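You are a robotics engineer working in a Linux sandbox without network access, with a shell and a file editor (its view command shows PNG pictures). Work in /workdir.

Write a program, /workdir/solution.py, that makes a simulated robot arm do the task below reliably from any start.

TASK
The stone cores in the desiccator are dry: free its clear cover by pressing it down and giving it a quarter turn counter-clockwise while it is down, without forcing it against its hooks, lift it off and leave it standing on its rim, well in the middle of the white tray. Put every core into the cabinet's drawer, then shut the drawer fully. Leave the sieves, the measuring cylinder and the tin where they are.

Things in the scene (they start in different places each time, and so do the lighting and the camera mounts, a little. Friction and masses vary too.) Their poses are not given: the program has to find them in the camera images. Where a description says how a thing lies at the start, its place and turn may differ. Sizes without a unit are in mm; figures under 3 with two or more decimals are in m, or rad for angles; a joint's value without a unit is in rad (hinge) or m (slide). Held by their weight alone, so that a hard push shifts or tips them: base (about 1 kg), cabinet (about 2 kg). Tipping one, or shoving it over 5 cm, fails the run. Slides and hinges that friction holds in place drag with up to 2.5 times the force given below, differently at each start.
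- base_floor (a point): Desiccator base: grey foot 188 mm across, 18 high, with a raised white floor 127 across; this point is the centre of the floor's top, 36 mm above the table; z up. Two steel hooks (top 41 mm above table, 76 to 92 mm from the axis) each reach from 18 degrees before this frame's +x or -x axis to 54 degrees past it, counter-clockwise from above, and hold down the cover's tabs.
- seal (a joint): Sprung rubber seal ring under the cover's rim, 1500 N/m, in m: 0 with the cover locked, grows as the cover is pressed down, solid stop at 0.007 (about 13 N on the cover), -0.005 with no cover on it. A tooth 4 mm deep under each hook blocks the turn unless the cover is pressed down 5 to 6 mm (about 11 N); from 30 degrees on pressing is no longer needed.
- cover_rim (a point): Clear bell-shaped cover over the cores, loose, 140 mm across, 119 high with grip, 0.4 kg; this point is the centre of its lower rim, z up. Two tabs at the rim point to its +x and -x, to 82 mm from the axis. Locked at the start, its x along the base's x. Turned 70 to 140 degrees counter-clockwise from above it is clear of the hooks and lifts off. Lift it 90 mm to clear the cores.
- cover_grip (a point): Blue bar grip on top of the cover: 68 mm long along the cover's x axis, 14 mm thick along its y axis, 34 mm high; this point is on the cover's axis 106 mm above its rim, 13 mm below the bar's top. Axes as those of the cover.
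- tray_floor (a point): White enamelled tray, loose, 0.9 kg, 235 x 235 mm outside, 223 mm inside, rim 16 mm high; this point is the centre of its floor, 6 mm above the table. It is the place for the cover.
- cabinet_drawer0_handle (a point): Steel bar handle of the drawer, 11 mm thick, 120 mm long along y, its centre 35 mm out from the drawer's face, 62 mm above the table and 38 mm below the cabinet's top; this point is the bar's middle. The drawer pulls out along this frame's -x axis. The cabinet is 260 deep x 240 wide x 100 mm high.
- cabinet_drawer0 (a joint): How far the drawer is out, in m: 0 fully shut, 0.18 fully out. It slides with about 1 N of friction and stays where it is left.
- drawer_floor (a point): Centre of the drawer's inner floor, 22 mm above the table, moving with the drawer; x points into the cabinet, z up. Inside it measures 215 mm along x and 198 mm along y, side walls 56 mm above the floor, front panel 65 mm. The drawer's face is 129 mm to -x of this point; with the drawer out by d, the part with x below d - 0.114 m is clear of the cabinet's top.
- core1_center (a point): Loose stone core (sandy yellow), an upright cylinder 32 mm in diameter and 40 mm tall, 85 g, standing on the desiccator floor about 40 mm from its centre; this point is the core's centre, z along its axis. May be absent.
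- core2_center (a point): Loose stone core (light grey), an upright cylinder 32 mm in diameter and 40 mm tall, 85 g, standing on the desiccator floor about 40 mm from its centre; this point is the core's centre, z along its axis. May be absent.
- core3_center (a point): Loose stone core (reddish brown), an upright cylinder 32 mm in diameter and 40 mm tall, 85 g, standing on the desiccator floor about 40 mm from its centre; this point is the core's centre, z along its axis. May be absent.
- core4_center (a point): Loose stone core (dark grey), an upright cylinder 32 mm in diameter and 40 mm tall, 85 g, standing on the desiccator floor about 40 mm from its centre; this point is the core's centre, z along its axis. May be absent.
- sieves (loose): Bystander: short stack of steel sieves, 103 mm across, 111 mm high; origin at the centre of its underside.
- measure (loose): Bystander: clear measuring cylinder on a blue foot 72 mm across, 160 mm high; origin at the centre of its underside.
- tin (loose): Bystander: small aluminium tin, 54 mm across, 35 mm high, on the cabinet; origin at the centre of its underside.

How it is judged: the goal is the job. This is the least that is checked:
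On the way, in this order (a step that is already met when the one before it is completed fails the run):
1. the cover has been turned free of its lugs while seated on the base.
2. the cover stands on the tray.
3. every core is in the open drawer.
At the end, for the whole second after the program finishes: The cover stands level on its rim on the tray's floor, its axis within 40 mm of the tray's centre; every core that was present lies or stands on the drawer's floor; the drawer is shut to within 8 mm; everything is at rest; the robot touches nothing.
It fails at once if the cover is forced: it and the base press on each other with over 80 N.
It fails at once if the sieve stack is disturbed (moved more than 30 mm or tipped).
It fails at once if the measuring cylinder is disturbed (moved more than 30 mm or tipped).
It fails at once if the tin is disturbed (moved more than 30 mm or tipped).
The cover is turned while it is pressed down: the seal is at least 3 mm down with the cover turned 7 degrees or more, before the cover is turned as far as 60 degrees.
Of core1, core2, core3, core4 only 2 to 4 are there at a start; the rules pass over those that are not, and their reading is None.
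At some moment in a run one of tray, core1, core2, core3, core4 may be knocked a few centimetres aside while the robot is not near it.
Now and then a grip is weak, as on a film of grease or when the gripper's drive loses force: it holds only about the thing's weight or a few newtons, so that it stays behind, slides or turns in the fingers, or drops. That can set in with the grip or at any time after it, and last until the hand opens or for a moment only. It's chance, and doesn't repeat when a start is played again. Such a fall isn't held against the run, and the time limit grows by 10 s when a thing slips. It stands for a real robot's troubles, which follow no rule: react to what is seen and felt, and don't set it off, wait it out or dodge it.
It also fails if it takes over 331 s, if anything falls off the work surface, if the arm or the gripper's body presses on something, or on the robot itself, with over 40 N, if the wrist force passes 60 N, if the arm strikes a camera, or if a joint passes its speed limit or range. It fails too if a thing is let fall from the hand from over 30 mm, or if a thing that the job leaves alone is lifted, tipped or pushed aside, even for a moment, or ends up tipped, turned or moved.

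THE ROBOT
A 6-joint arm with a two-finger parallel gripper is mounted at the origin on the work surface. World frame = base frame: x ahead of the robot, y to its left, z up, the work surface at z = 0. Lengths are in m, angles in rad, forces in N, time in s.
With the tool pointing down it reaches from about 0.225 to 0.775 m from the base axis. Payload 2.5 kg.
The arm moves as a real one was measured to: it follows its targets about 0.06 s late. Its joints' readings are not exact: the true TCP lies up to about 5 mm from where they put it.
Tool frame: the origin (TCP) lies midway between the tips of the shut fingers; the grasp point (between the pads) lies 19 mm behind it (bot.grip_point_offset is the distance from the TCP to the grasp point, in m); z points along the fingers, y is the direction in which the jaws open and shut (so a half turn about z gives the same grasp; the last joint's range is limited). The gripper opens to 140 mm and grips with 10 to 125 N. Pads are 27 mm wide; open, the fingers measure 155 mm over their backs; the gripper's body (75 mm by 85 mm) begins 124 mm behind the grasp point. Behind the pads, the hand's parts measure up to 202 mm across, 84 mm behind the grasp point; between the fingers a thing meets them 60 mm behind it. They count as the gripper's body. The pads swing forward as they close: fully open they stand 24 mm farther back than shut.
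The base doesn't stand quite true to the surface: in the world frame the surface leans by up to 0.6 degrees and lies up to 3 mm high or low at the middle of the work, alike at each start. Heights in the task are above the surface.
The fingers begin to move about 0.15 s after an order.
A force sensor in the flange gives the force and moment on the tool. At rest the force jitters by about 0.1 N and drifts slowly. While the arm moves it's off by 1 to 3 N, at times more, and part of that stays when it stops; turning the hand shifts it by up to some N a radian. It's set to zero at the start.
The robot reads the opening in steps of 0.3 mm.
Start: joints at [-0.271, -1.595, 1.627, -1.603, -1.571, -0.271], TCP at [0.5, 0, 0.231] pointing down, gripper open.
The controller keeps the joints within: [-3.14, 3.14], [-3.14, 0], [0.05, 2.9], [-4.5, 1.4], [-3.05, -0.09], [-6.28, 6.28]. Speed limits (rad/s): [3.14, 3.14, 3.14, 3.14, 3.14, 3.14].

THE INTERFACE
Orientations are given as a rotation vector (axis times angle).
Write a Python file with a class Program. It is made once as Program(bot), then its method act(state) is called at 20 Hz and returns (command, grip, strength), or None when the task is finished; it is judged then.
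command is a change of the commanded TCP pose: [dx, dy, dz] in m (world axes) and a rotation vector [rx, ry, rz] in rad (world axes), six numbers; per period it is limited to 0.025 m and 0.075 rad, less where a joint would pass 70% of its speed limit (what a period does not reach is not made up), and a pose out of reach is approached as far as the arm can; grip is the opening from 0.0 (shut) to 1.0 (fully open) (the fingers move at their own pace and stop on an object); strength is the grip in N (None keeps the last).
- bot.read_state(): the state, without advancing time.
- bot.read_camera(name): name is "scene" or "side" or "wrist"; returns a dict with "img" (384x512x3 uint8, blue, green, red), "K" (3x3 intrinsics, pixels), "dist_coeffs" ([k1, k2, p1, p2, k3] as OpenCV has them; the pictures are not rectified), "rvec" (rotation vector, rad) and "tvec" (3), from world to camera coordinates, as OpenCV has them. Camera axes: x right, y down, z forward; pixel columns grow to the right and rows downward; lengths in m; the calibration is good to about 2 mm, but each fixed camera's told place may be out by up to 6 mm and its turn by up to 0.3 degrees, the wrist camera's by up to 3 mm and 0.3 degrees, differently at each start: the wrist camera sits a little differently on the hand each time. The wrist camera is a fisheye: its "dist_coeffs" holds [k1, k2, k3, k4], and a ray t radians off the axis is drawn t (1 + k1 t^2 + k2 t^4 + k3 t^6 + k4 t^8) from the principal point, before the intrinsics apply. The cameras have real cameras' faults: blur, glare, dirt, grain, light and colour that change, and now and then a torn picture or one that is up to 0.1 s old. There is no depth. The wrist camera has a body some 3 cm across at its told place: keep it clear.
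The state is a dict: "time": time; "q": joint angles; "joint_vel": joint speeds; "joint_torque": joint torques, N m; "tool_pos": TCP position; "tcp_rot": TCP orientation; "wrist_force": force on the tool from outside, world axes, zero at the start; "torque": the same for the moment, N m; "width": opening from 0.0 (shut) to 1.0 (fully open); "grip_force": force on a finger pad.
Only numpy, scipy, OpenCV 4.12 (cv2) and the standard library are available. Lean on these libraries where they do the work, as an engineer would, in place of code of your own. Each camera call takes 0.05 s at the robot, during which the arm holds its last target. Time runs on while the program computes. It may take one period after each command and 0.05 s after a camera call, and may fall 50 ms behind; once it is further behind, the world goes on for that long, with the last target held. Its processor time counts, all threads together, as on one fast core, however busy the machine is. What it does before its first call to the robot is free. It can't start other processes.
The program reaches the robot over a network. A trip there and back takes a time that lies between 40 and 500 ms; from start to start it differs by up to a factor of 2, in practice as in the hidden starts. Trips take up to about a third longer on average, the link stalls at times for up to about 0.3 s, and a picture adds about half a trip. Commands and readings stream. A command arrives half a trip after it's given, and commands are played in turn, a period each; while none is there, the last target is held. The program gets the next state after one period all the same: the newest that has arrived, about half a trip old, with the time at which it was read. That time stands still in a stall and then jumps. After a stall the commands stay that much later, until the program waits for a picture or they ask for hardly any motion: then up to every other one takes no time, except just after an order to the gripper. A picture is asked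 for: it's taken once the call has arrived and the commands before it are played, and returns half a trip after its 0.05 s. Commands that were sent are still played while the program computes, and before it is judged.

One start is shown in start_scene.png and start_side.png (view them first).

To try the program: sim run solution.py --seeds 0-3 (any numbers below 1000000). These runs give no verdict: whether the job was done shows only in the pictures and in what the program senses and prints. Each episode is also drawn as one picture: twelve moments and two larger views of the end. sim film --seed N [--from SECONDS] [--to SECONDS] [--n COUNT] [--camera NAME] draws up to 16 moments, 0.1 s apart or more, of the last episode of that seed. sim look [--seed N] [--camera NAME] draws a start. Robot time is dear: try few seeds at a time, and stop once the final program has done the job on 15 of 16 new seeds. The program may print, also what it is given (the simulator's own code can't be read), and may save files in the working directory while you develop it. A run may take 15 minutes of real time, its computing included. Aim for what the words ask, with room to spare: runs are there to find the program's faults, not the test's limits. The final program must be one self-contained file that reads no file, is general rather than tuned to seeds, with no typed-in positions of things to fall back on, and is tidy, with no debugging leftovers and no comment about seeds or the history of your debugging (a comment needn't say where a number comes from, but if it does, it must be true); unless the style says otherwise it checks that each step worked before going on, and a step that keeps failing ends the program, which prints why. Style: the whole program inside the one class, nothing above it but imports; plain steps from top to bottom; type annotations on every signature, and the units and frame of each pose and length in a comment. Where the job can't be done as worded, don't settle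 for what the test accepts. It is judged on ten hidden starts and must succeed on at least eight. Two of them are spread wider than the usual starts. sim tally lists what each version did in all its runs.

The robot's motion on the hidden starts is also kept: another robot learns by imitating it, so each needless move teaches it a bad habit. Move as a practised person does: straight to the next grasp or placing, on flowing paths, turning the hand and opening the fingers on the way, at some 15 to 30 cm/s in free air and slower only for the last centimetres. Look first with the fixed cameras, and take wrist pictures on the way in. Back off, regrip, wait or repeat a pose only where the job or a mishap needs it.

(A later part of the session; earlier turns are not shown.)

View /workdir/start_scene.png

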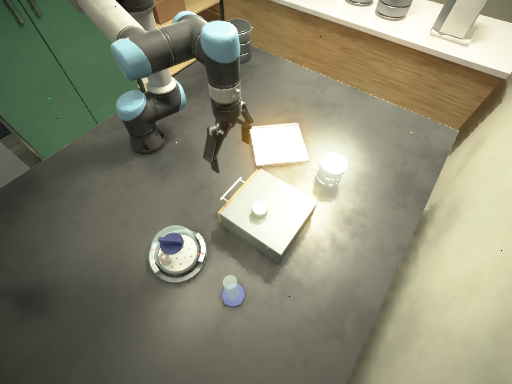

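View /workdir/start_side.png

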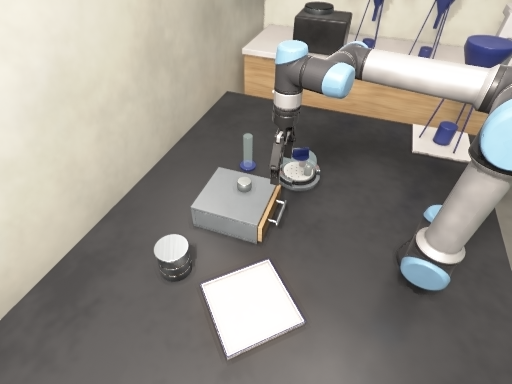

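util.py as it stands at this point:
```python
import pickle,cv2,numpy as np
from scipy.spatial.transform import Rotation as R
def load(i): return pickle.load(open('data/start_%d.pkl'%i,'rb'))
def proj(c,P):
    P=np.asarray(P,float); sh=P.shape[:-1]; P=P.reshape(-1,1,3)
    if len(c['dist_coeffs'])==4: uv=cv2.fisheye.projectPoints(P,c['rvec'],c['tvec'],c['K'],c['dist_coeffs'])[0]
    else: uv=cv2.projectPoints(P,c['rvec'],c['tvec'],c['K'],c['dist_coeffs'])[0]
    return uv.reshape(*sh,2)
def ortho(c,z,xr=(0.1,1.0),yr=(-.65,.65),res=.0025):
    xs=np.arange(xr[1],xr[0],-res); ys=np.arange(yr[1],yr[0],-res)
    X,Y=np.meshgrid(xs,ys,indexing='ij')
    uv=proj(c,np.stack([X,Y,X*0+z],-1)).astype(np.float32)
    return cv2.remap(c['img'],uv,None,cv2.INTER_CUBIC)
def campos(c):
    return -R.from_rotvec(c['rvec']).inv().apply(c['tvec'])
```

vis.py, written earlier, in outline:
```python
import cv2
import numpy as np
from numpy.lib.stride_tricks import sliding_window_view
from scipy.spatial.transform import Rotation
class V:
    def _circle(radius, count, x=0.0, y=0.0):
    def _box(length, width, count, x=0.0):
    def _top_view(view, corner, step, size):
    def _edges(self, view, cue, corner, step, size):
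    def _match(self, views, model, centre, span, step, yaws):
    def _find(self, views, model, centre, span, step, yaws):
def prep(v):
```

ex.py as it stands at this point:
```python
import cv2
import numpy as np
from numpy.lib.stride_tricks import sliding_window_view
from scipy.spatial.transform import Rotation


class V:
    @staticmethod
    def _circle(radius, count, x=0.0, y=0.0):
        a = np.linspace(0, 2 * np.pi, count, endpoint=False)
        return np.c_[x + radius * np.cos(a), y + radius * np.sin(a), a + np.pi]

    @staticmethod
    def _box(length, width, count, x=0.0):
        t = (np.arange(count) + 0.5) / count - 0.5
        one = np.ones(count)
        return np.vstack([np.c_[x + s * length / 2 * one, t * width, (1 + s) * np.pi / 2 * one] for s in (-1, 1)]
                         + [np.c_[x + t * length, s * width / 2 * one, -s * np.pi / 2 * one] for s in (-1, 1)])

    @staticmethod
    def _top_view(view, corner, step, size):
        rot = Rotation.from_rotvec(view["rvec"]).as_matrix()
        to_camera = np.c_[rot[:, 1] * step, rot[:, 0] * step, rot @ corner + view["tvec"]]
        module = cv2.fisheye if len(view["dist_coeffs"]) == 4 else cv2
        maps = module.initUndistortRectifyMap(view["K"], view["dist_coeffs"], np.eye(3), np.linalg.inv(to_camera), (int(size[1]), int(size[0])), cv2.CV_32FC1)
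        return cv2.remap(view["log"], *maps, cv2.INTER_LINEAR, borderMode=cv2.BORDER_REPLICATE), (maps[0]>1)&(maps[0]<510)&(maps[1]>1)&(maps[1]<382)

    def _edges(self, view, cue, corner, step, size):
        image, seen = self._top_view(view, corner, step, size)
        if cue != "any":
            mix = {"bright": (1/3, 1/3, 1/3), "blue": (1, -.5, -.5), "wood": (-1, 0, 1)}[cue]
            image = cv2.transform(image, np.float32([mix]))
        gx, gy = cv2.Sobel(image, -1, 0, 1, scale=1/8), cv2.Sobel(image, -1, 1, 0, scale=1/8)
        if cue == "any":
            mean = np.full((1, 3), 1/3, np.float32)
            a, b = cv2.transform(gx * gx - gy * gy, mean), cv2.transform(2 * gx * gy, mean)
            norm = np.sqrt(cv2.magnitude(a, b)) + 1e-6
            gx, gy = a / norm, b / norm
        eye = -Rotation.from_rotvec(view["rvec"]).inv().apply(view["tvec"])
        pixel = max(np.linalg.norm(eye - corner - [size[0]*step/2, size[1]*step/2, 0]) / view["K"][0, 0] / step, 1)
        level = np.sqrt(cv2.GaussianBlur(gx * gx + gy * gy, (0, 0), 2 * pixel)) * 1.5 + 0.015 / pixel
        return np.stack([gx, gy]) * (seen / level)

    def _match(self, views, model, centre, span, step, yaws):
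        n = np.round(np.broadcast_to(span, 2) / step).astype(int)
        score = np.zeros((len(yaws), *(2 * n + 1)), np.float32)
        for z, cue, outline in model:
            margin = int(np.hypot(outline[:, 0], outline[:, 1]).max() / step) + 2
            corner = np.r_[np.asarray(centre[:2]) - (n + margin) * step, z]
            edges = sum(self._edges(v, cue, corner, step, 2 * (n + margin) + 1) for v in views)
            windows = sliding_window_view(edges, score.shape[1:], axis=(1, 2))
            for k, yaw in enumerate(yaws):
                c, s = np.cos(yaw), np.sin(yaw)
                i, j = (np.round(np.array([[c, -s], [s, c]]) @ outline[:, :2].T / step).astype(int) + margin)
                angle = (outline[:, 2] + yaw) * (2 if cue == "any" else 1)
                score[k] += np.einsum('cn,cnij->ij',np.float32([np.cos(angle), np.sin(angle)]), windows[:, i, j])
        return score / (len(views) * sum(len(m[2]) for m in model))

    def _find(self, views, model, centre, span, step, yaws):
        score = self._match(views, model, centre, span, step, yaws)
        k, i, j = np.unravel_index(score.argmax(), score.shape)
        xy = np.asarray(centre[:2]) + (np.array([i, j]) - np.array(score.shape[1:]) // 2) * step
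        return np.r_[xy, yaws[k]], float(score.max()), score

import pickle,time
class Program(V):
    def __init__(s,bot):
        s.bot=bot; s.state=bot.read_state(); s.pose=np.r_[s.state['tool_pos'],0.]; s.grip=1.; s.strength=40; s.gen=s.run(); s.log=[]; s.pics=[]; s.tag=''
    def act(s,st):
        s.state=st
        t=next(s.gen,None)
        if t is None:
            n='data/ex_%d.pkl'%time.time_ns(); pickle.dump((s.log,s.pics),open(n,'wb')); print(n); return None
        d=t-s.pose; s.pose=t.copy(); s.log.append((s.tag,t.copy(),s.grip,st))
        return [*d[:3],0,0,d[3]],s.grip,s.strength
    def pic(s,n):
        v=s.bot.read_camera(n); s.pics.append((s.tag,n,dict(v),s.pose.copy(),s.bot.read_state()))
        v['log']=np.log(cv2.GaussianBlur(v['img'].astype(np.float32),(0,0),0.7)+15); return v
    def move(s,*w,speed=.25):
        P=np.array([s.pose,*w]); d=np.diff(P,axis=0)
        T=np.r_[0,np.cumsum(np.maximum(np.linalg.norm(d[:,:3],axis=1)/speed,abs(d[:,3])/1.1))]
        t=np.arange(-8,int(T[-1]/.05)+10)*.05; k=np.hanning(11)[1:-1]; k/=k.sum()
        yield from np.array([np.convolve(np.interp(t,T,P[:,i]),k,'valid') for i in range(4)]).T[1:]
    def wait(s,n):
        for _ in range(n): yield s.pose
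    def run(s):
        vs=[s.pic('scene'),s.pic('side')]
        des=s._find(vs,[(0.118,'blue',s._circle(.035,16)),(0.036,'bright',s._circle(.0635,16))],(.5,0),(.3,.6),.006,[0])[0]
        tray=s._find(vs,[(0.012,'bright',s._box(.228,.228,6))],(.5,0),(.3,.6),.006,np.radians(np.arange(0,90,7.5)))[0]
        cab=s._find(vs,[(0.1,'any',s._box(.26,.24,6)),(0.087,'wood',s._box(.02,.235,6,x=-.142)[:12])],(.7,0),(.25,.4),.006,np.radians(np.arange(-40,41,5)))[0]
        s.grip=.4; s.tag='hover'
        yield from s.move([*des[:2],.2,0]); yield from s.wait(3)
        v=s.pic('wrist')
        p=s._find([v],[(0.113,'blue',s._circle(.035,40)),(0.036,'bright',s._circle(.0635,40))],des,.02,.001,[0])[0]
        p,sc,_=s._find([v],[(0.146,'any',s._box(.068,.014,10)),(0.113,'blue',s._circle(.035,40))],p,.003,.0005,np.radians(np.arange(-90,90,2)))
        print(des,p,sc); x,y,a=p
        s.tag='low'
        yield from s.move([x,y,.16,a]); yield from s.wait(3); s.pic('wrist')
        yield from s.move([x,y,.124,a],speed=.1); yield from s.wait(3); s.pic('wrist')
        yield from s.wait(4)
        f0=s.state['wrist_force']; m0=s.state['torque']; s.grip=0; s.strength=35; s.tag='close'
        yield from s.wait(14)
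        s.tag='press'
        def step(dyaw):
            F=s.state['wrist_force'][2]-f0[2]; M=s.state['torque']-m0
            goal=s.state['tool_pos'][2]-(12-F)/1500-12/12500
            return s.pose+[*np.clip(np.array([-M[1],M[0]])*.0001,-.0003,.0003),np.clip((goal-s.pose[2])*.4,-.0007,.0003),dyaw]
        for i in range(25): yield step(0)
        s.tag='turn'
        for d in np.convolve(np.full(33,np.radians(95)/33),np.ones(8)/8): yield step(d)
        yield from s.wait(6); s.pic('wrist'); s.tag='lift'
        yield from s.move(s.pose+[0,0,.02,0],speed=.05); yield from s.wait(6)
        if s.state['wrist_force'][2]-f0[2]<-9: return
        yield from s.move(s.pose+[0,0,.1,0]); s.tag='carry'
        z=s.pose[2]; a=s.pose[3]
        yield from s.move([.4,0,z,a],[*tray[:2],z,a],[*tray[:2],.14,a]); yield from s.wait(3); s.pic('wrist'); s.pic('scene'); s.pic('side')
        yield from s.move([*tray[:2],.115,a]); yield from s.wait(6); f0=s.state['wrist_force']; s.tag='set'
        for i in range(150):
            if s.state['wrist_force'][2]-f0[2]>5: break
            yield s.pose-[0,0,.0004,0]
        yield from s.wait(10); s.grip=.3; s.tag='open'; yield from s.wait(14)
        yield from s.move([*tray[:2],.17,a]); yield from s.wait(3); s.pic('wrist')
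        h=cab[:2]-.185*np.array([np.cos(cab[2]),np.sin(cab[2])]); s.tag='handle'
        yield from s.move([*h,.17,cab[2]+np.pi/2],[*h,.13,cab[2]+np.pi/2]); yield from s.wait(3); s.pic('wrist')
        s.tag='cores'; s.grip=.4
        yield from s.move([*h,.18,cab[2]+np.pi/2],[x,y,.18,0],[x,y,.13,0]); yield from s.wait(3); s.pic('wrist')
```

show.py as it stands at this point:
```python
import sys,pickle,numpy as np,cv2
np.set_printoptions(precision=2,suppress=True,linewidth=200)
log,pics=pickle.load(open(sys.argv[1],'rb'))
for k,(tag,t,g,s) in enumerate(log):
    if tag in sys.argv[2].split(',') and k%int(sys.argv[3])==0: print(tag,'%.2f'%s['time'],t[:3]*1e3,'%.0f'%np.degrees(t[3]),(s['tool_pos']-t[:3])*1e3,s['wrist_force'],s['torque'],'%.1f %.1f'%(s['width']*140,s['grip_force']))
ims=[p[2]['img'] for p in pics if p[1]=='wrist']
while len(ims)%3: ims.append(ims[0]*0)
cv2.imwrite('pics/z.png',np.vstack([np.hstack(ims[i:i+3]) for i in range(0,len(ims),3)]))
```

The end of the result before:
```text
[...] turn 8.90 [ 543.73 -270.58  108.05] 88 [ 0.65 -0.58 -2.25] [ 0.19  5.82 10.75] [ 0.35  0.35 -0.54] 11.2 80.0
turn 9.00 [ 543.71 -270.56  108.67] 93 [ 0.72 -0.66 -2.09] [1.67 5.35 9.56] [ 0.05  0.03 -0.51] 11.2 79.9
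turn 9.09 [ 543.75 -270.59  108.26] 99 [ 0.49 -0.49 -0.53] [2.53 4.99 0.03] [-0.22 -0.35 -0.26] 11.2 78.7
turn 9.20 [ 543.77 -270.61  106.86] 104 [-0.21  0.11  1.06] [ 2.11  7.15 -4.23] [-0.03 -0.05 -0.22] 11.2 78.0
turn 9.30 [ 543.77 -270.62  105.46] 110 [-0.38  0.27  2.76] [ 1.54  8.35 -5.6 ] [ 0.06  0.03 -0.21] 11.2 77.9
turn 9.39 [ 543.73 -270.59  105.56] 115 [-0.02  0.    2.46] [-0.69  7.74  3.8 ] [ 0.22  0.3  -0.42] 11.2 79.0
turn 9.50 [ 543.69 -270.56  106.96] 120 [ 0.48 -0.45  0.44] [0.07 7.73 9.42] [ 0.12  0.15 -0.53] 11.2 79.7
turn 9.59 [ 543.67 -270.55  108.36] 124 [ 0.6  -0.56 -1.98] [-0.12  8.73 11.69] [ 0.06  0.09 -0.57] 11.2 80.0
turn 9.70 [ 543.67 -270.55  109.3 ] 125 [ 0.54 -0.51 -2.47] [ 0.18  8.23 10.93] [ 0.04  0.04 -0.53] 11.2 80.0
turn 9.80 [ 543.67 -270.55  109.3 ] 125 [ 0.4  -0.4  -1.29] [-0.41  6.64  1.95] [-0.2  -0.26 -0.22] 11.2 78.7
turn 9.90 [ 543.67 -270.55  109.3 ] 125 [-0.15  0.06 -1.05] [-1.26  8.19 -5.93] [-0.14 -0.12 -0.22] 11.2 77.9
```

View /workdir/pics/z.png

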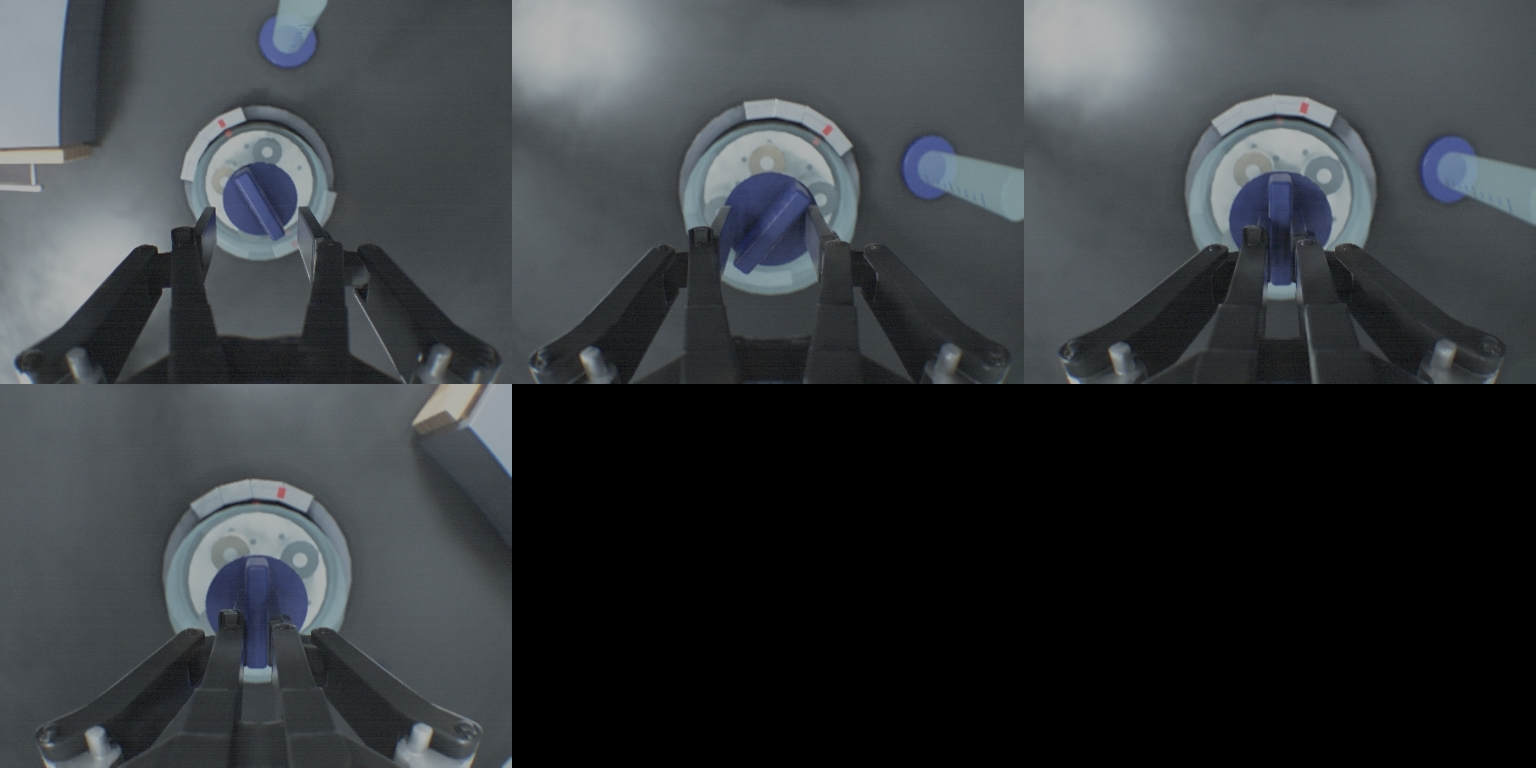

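```bash
cd /workdir; cat > mk.py <<'E'
import sys
G,AL,ST,RA,W=sys.argv[1:6]
t=open('ex.py').read().replace('"wood": (-1, 0, 1)','"wood": (-1, 0, 1), "red": (-.5,-.5,1)')
a=t.index("        s.tag='low'")
t=t[:a]+f'''        al=np.radians({AL}); a+=al; s.grip=(2*(.0135*np.tan(al)+.007/np.cos(al))+.009)/.14; s.tag='low'
        yield from s.move([x,y,.16,a],[x,y,.121,a]); yield from s.wait(4)
        f0=s.state['wrist_force']; m0=s.state['torque']
        def step(dyaw,G):
            F=s.state['wrist_force'][2]-f0[2]; M=s.state['torque']-m0
            goal=s.state['tool_pos'][2]-(G-F)/1500-G/12500
            return s.pose+[*np.clip(np.array([-M[1],M[0]])*.0001,-.0003,.0003),np.clip((goal-s.pose[2])*.3,-.0007,.0007),dyaw]
        s.tag='press'; n=0
        while n<12:
            n+=s.state['wrist_force'][2]-f0[2]>6
            yield step(0,{G})
        s.grip=0; s.strength={ST}; s.tag='close'
        yield from s.wait({W})
        for i in range(3): yield s.pose+[0,0,{RA}/3000,0]
        yield from s.wait(9); v=s.pic('wrist')
        H=[(.041,'red',np.vstack([s._box(.008,.004,3,x=q) for q in (.086,-.086)]))]
        p,sc,_=s._find([v],H,(x,y),.005,.001,a-np.radians(np.arange(-10,80,1)))
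        print('REL',{G},{AL},{ST},{RA},{W},'->',np.degrees(a-p[2]).round(),sc)
'''
open('ex3.py','w').write(t)
E
for v in "9.5 45 125 0 2" "9.5 45 125 2 2" "9.5 45 60 2 1"; do mv data/ex_* old; python3 mk.py $v;  sim run ex3.py --seeds 1-2 | grep -e REL -e stopp -e Err; for f in data/ex_*; do python3 show.py $f close 1 | sed -n '5,13p'; echo; done; done
```

```text
    REL 9.5 45 125 0 2 -> 29.0 0.3850895166397095
    REL 9.5 45 125 0 2 -> 28.0 0.3761090934276581
close 5.47 [480.91 396.12 107.68] 15 [0.56 0.31 1.  ] [0.52 0.26 9.79] [ 0.01  0.03 -0.  ] 55.9 4.6
close 5.53 [480.91 396.12 107.68] 15 [0.56 0.31 1.  ] [0.04 0.24 9.65] [0.01 0.02 0.01] 55.9 4.6
close 5.58 [480.91 396.12 107.68] 15 [ 0.7  -0.09  0.99] [0.48 0.35 9.87] [ 0.51  0.11 -0.04] 50.1 5.6
close 5.62 [480.91 396.12 107.68] 15 [0.54 0.83 1.2 ] [ 2.35 -1.27 11.51] [-0.59 -0.81 -0.67] 38.6 25.6
close 5.67 [480.91 396.12 107.68] 15 [0.85 0.37 1.3 ] [ 0.99 -0.66 12.34] [-0.09 -0.15 -0.62] 26.6 36.5
close 5.72 [480.91 396.12 107.68] 15 [0.9  0.35 1.35] [ 1.22  0.15 13.07] [ 0.09 -0.18 -0.55] 14.5 55.0
close 5.78 [480.91 396.12 107.68] 15 [0.89 0.38 1.41] [ 0.85 -0.53 13.73] [-0.06 -0.18  0.45] 9.9 123.2
close 5.83 [480.91 396.12 107.68] 15 [0.89 0.4  1.43] [ 0.97 -0.47 14.  ] [-0.11 -0.2   0.45] 9.9 123.2
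close 5.88 [480.91 396.12 107.68] 15 [0.89 0.4  1.45] [ 0.82 -0.22 13.88] [-0.1  -0.2   0.44] 9.9 123.2

close 6.54 [ 543.66 -270.47  103.53] 75 [ 0.52 -0.4   0.87] [1.64 5.72 8.55] [-0.02 -0.13  0.04] 55.9 4.1
close 6.58 [ 543.66 -270.47  103.53] 75 [ 0.52 -0.39  0.87] [1.9  5.57 8.61] [-0.03 -0.15  0.04] 55.9 4.1
close 6.64 [ 543.66 -270.47  103.53] 75 [ 0.52 -0.4   0.89] [1.88 5.67 8.61] [-0.02 -0.15  0.03] 55.9 4.1
close 6.69 [ 543.66 -270.47  103.53] 75 [ 0.23 -0.33  0.82] [0.43 6.04 4.17] [-0.09 -0.27 -0.04] 51.8 3.7
close 6.74 [ 543.66 -270.47  103.53] 75 [ 1.16 -0.62  1.25] [ 0.83  1.82 11.81] [-1.01  0.95 -0.78] 40.8 28.7
close 6.79 [ 543.66 -270.47  103.53] 75 [ 0.51 -0.79  1.15] [-0.4   2.42  9.9 ] [-0.88  0.81 -0.74] 28.8 38.9
close 6.84 [ 543.66 -270.47  103.53] 75 [ 0.48 -0.78  1.16] [ 1.85  4.69 11.24] [-0.46  0.4  -0.67] 17.0 60.2
close 6.89 [ 543.66 -270.47  103.53] 75 [ 0.57 -0.68  1.21] [ 1.4   5.9  12.01] [-0.01  0.25  0.64] 9.9 122.6
close 6.93 [ 543.66 -270.47  103.53] 75 [ 0.58 -0.64  1.23] [ 1.37  5.49 12.06] [-0.2   0.27  0.58] 9.9 122.5

    REL 9.5 45 125 2 2 -> 31.0 0.4893445074558258
    REL 9.5 45 125 2 2 -> 30.0 0.38059163093566895
close 5.47 [480.91 396.12 109.68] 15 [ 0.56  0.31 -1.  ] [0.52 0.26 9.79] [ 0.01  0.03 -0.  ] 55.9 4.6
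close 5.53 [480.91 396.12 109.68] 15 [ 0.55  0.3  -0.99] [-0.01  0.36  9.33] [ 0.04 -0.02  0.01] 55.9 4.6
close 5.58 [480.91 396.12 109.68] 15 [ 0.65 -0.11 -0.67] [0.1  1.33 9.09] [ 0.74  0.16 -0.05] 50.1 5.2
close 5.62 [480.91 396.12 109.68] 15 [0.44 0.79 0.1 ] [ 2.52 -1.42  9.54] [-0.66 -0.95 -0.61] 38.6 23.4
close 5.67 [480.91 396.12 109.68] 15 [0.73 0.33 0.79] [ 1.05 -0.51  9.66] [-0.07 -0.31 -0.55] 26.6 32.6
close 5.72 [480.91 396.12 109.68] 15 [0.79 0.32 1.14] [ 2.51 -0.75 10.81] [-0.04 -0.44 -0.48] 14.2 48.4
close 5.78 [480.91 396.12 109.68] 15 [0.8  0.34 1.21] [ 1.34 -0.46 10.83] [ 0.03 -0.35  0.4 ] 9.9 122.7
close 5.83 [480.91 396.12 109.68] 15 [0.79 0.34 1.21] [ 1.52 -0.24 11.29] [ 0.01 -0.37  0.39] 9.9 122.8
close 5.88 [480.91 396.12 109.68] 15 [0.79 0.35 1.21] [ 1.33  0.03 11.21] [ 0.02 -0.37  0.38] 9.9 122.8

close 6.54 [ 543.66 -270.47  105.53] 75 [ 0.52 -0.4  -1.13] [1.64 5.72 8.55] [-0.02 -0.13  0.04] 55.9 4.1
close 6.58 [ 543.66 -270.47  105.53] 75 [ 0.52 -0.39 -1.13] [1.9  5.57 8.61] [-0.03 -0.15  0.04] 55.9 4.1
close 6.64 [ 543.66 -270.47  105.53] 75 [ 0.52 -0.4  -1.1 ] [1.91 5.66 8.49] [-0.03 -0.16  0.03] 55.9 4.1
close 6.69 [ 543.66 -270.47  105.53] 75 [ 0.19 -0.29 -0.93] [-1.83  5.81  2.  ] [-0.2  -0.16 -0.03] 51.8 3.0
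close 6.74 [ 543.66 -270.47  105.53] 75 [ 1.08 -0.55  0.04] [ 0.42  1.63 10.17] [-0.89  0.78 -0.78] 40.8 28.3
close 6.79 [ 543.66 -270.47  105.53] 75 [ 0.44 -0.7   0.57] [-1.    1.82  7.59] [-0.74  0.6  -0.63] 28.8 34.3
close 6.84 [ 543.66 -270.47  105.53] 75 [ 0.39 -0.7   0.92] [0.96 3.98 8.29] [-0.43  0.23 -0.49] 16.7 49.3
close 6.89 [ 543.66 -270.47  105.53] 75 [ 0.52 -0.51  1.  ] [2.2  6.23 9.48] [0.14 0.08 0.6 ] 9.9 122.4
close 6.93 [ 543.66 -270.47  105.53] 75 [ 0.51 -0.47  1.01] [2.08 5.81 9.31] [-0.07  0.05  0.54] 9.9 122.4

    REL 9.5 45 60 2 1 -> 20.0 0.3960721492767334
    REL 9.5 45 60 2 1 -> 36.0 0.3646855056285858
close 5.47 [480.91 396.12 109.68] 15 [ 0.56  0.3  -0.98] [0.64 0.3  9.5 ] [ 0.04 -0.02 -0.  ] 55.9 4.6
close 5.53 [480.91 396.12 109.68] 15 [ 0.51  0.28 -0.67] [-0.45  0.56  8.73] [ 0.05 -0.04  0.  ] 55.9 4.3
close 5.58 [480.91 396.12 109.68] 15 [ 0.64 -0.1  -0.08] [0.46 0.26 8.13] [ 0.5   0.04 -0.05] 49.9 4.7
close 5.62 [480.91 396.12 109.68] 15 [0.42 0.76 0.68] [ 2.89 -2.29  9.28] [-0.77 -0.92 -0.58] 38.6 22.2
close 5.67 [480.91 396.12 109.68] 15 [0.73 0.32 1.05] [ 0.4  -0.38  9.72] [-0.02 -0.12 -0.51] 26.3 30.8
close 5.72 [480.91 396.12 109.68] 15 [0.77 0.31 1.13] [-0.48  0.97  9.54] [ 0.29 -0.23 -0.46] 14.5 50.2
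close 5.78 [480.91 396.12 109.68] 15 [0.67 0.3  1.13] [ 0.47 -0.67 10.59] [-0.05 -0.11  0.4 ] 12.1 60.6
close 5.83 [480.91 396.12 109.68] 15 [0.67 0.31 1.13] [ 0.6  -0.52 11.06] [-0.09 -0.11  0.38] 12.1 60.6
close 5.88 [480.91 396.12 109.68] 15 [0.68 0.31 1.13] [ 0.44 -0.24 10.96] [-0.07 -0.11  0.38] 12.1 60.6

close 6.54 [ 543.66 -270.47  105.53] 75 [ 0.52 -0.4  -1.13] [1.64 5.72 8.55] [-0.02 -0.13  0.04] 55.9 4.1
close 6.58 [ 543.66 -270.47  105.53] 75 [ 0.52 -0.39 -1.13] [1.91 5.55 8.59] [-0.03 -0.15  0.04] 55.9 4.1
close 6.64 [ 543.66 -270.47  105.53] 75 [ 0.47 -0.35 -0.86] [2.36 5.57 8.04] [-0.07 -0.23  0.03] 55.9 3.9
close 6.69 [ 543.66 -270.47  105.53] 75 [ 0.2  -0.29 -0.36] [-3.05  5.83  1.44] [-0.2   0.05 -0.02] 51.8 2.5
close 6.74 [ 543.66 -270.47  105.53] 75 [ 1.02 -0.52  0.64] [-0.62  1.83  9.51] [-0.87  1.12 -0.75] 40.6 26.8
close 6.79 [ 543.66 -270.47  105.53] 75 [ 0.4  -0.58  0.81] [0.63 2.74 7.94] [-0.83  0.75 -0.53] 28.5 29.6
close 6.84 [ 543.66 -270.47  105.53] 75 [ 0.41 -0.63  0.92] [2.31 6.58 8.09] [ 0.06 -0.09 -0.5 ] 17.0 50.9
close 6.89 [ 543.66 -270.47  105.53] 75 [ 0.49 -0.39  0.92] [2.23 7.18 8.94] [ 0.41 -0.05  0.78] 12.1 58.4
close 6.93 [ 543.66 -270.47  105.53] 75 [ 0.5  -0.33  0.93] [1.82 6.83 9.05] [0.17 0.07 0.52] 12.1 58.6
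```

```bash
cd /workdir; mv data/ex_* old; cat > t2.py <<'E'
from util import *; from vis import *; import time,glob
import vis
cv2.setNumThreads(1)
v=V()
src=open('vis.py').read().replace('"wood": (-1, 0, 1)','"wood": (-1, 0, 1), "red": (-.5,-.5,1)'); exec(src); v=V()
seen=set(); ims=[]
for f in sorted(glob.glob('old/ex_*')):
    log,pics=pickle.load(open(f,'rb'))
    sc,si,w=[prep(p[2]) for p in pics[:3]]; c=pics[2][3]
    key=tuple(c[:2].round(3))
    if key in seen: continue
    seen.add(key)
    out=''
    for z in (-.006,-.003,0,.003,.006):
        p,s,_=v._find([w],[(0.113+z,'blue',v._circle(.035,40)),(0.036+z,'bright',v._circle(.0635,40))],c,.02,.001,[0]); out+='%.2f '%s
    p,s,_=v._find([w],[(0.113,'blue',v._circle(.035,40))],c,.02,.001,[0])
    Y=np.radians(np.arange(-90,90,2))
    H=[(.041,'red',np.vstack([v._box(.008,.004,3,x=q) for q in (.086,-.086)]))]
    h,hs,_=v._find([w],H,p,.004,.001,Y)
    bar=v._box(.064,.014,12)[24:]
    M=[(0.146,'any',bar),(0.113,'blue',v._circle(.035,24))]
    b,bs,S=v._find([w],M,p,.003,.0005,Y); S=S.max((1,2)); S[abs((Y-b[2]+np.pi/2)%np.pi-np.pi/2)<.2]=0
    f,fs,S2=v._find([sc,si],[(0.146,'any',v._box(.066,.014,5)[10:]),(0.135,'blue',v._box(.068,.014,2)[:4]),(0.113,'blue',v._circle(.035,12))],c,.009,.0015,Y[::3])
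    print(key,out,p.round(4),'%.2f hook %.0f %.2f'%(s,np.degrees(h[2]),hs),h[:2].round(4),'bar %.0f %.2f/%.2f'%(np.degrees(b[2]),bs,S.max()),b[:2].round(4),'fixed %.0f %.2f'%(np.degrees(f[2]),fs),f[:2].round(4))
    im=cv2.resize(w['img'],None,fx=3,fy=3,interpolation=cv2.INTER_CUBIC); draw(w,M,b,s=3,im=im); draw(w,H,h,(0,255,0),s=3,im=im); ims.append(im[280:830,530:1030])
cv2.imwrite('pics/z.png',np.vstack([np.hstack(ims[:4]),np.hstack(ims[4:8])]))
E
python3 t2.py
```

View /workdir/pics/z.png

```text
(np.float64(0.488), np.float64(0.408)) 0.41 0.47 0.54 0.60 0.63  [0.482 0.396 0.   ] 0.60 hook -28 0.51 [0.481 0.396] bar -30 0.55/0.45 [0.481  0.3965] fixed -24 0.56 [0.4895 0.4065]
(np.float64(0.386), np.float64(-0.3)) 0.63 0.70 0.71 0.66 0.58  [ 0.381 -0.304  0.   ] 0.75 hook -16 0.37 [ 0.379 -0.303] bar -10 0.62/0.57 [ 0.3815 -0.304 ] fixed -12 0.62 [ 0.3815 -0.3   ]
(np.float64(0.464), np.float64(0.468)) 0.52 0.63 0.72 0.74 0.73  [0.474 0.46  0.   ] 0.78 hook -28 0.38 [0.473 0.46 ] bar -30 0.62/0.53 [0.474  0.4595] fixed -24 0.54 [0.4685 0.4635]
(np.float64(0.464), np.float64(-0.378)) 0.51 0.60 0.65 0.68 0.62  [ 0.459 -0.383  0.   ] 0.74 hook 6 0.42 [ 0.457 -0.383] bar 6 0.70/0.52 [ 0.4585 -0.3825] fixed 12 0.64 [ 0.464  -0.3795]
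(np.float64(0.56), np.float64(0.246)) 0.41 0.49 0.58 0.65 0.70  [0.561 0.237 0.   ] 0.59 hook -8 0.41 [0.56  0.236] bar -6 0.46/0.40 [0.56  0.238] fixed -12 0.65 [0.5615 0.243 ]
(np.float64(0.374), np.float64(0.318)) 0.47 0.56 0.65 0.73 0.74  [0.377 0.317 0.   ] 0.68 hook 20 0.45 [0.377 0.317] bar 18 0.64/0.49 [0.378  0.3165] fixed 24 0.50 [0.3755 0.315 ]
(np.float64(0.536), np.float64(-0.354)) 0.54 0.63 0.69 0.69 0.64  [ 0.534 -0.361  0.   ] 0.77 hook -18 0.41 [ 0.532 -0.361] bar -20 0.65/0.51 [ 0.534 -0.361] fixed -18 0.52 [ 0.5345 -0.354 ]
(np.float64(0.548), np.float64(-0.27)) 0.58 0.66 0.71 0.71 0.65  [ 0.544 -0.271  0.   ] 0.77 hook 30 0.40 [ 0.543 -0.271] bar 32 0.65/0.54 [ 0.544 -0.271] fixed 30 0.36 [ 0.548  -0.2685]
```

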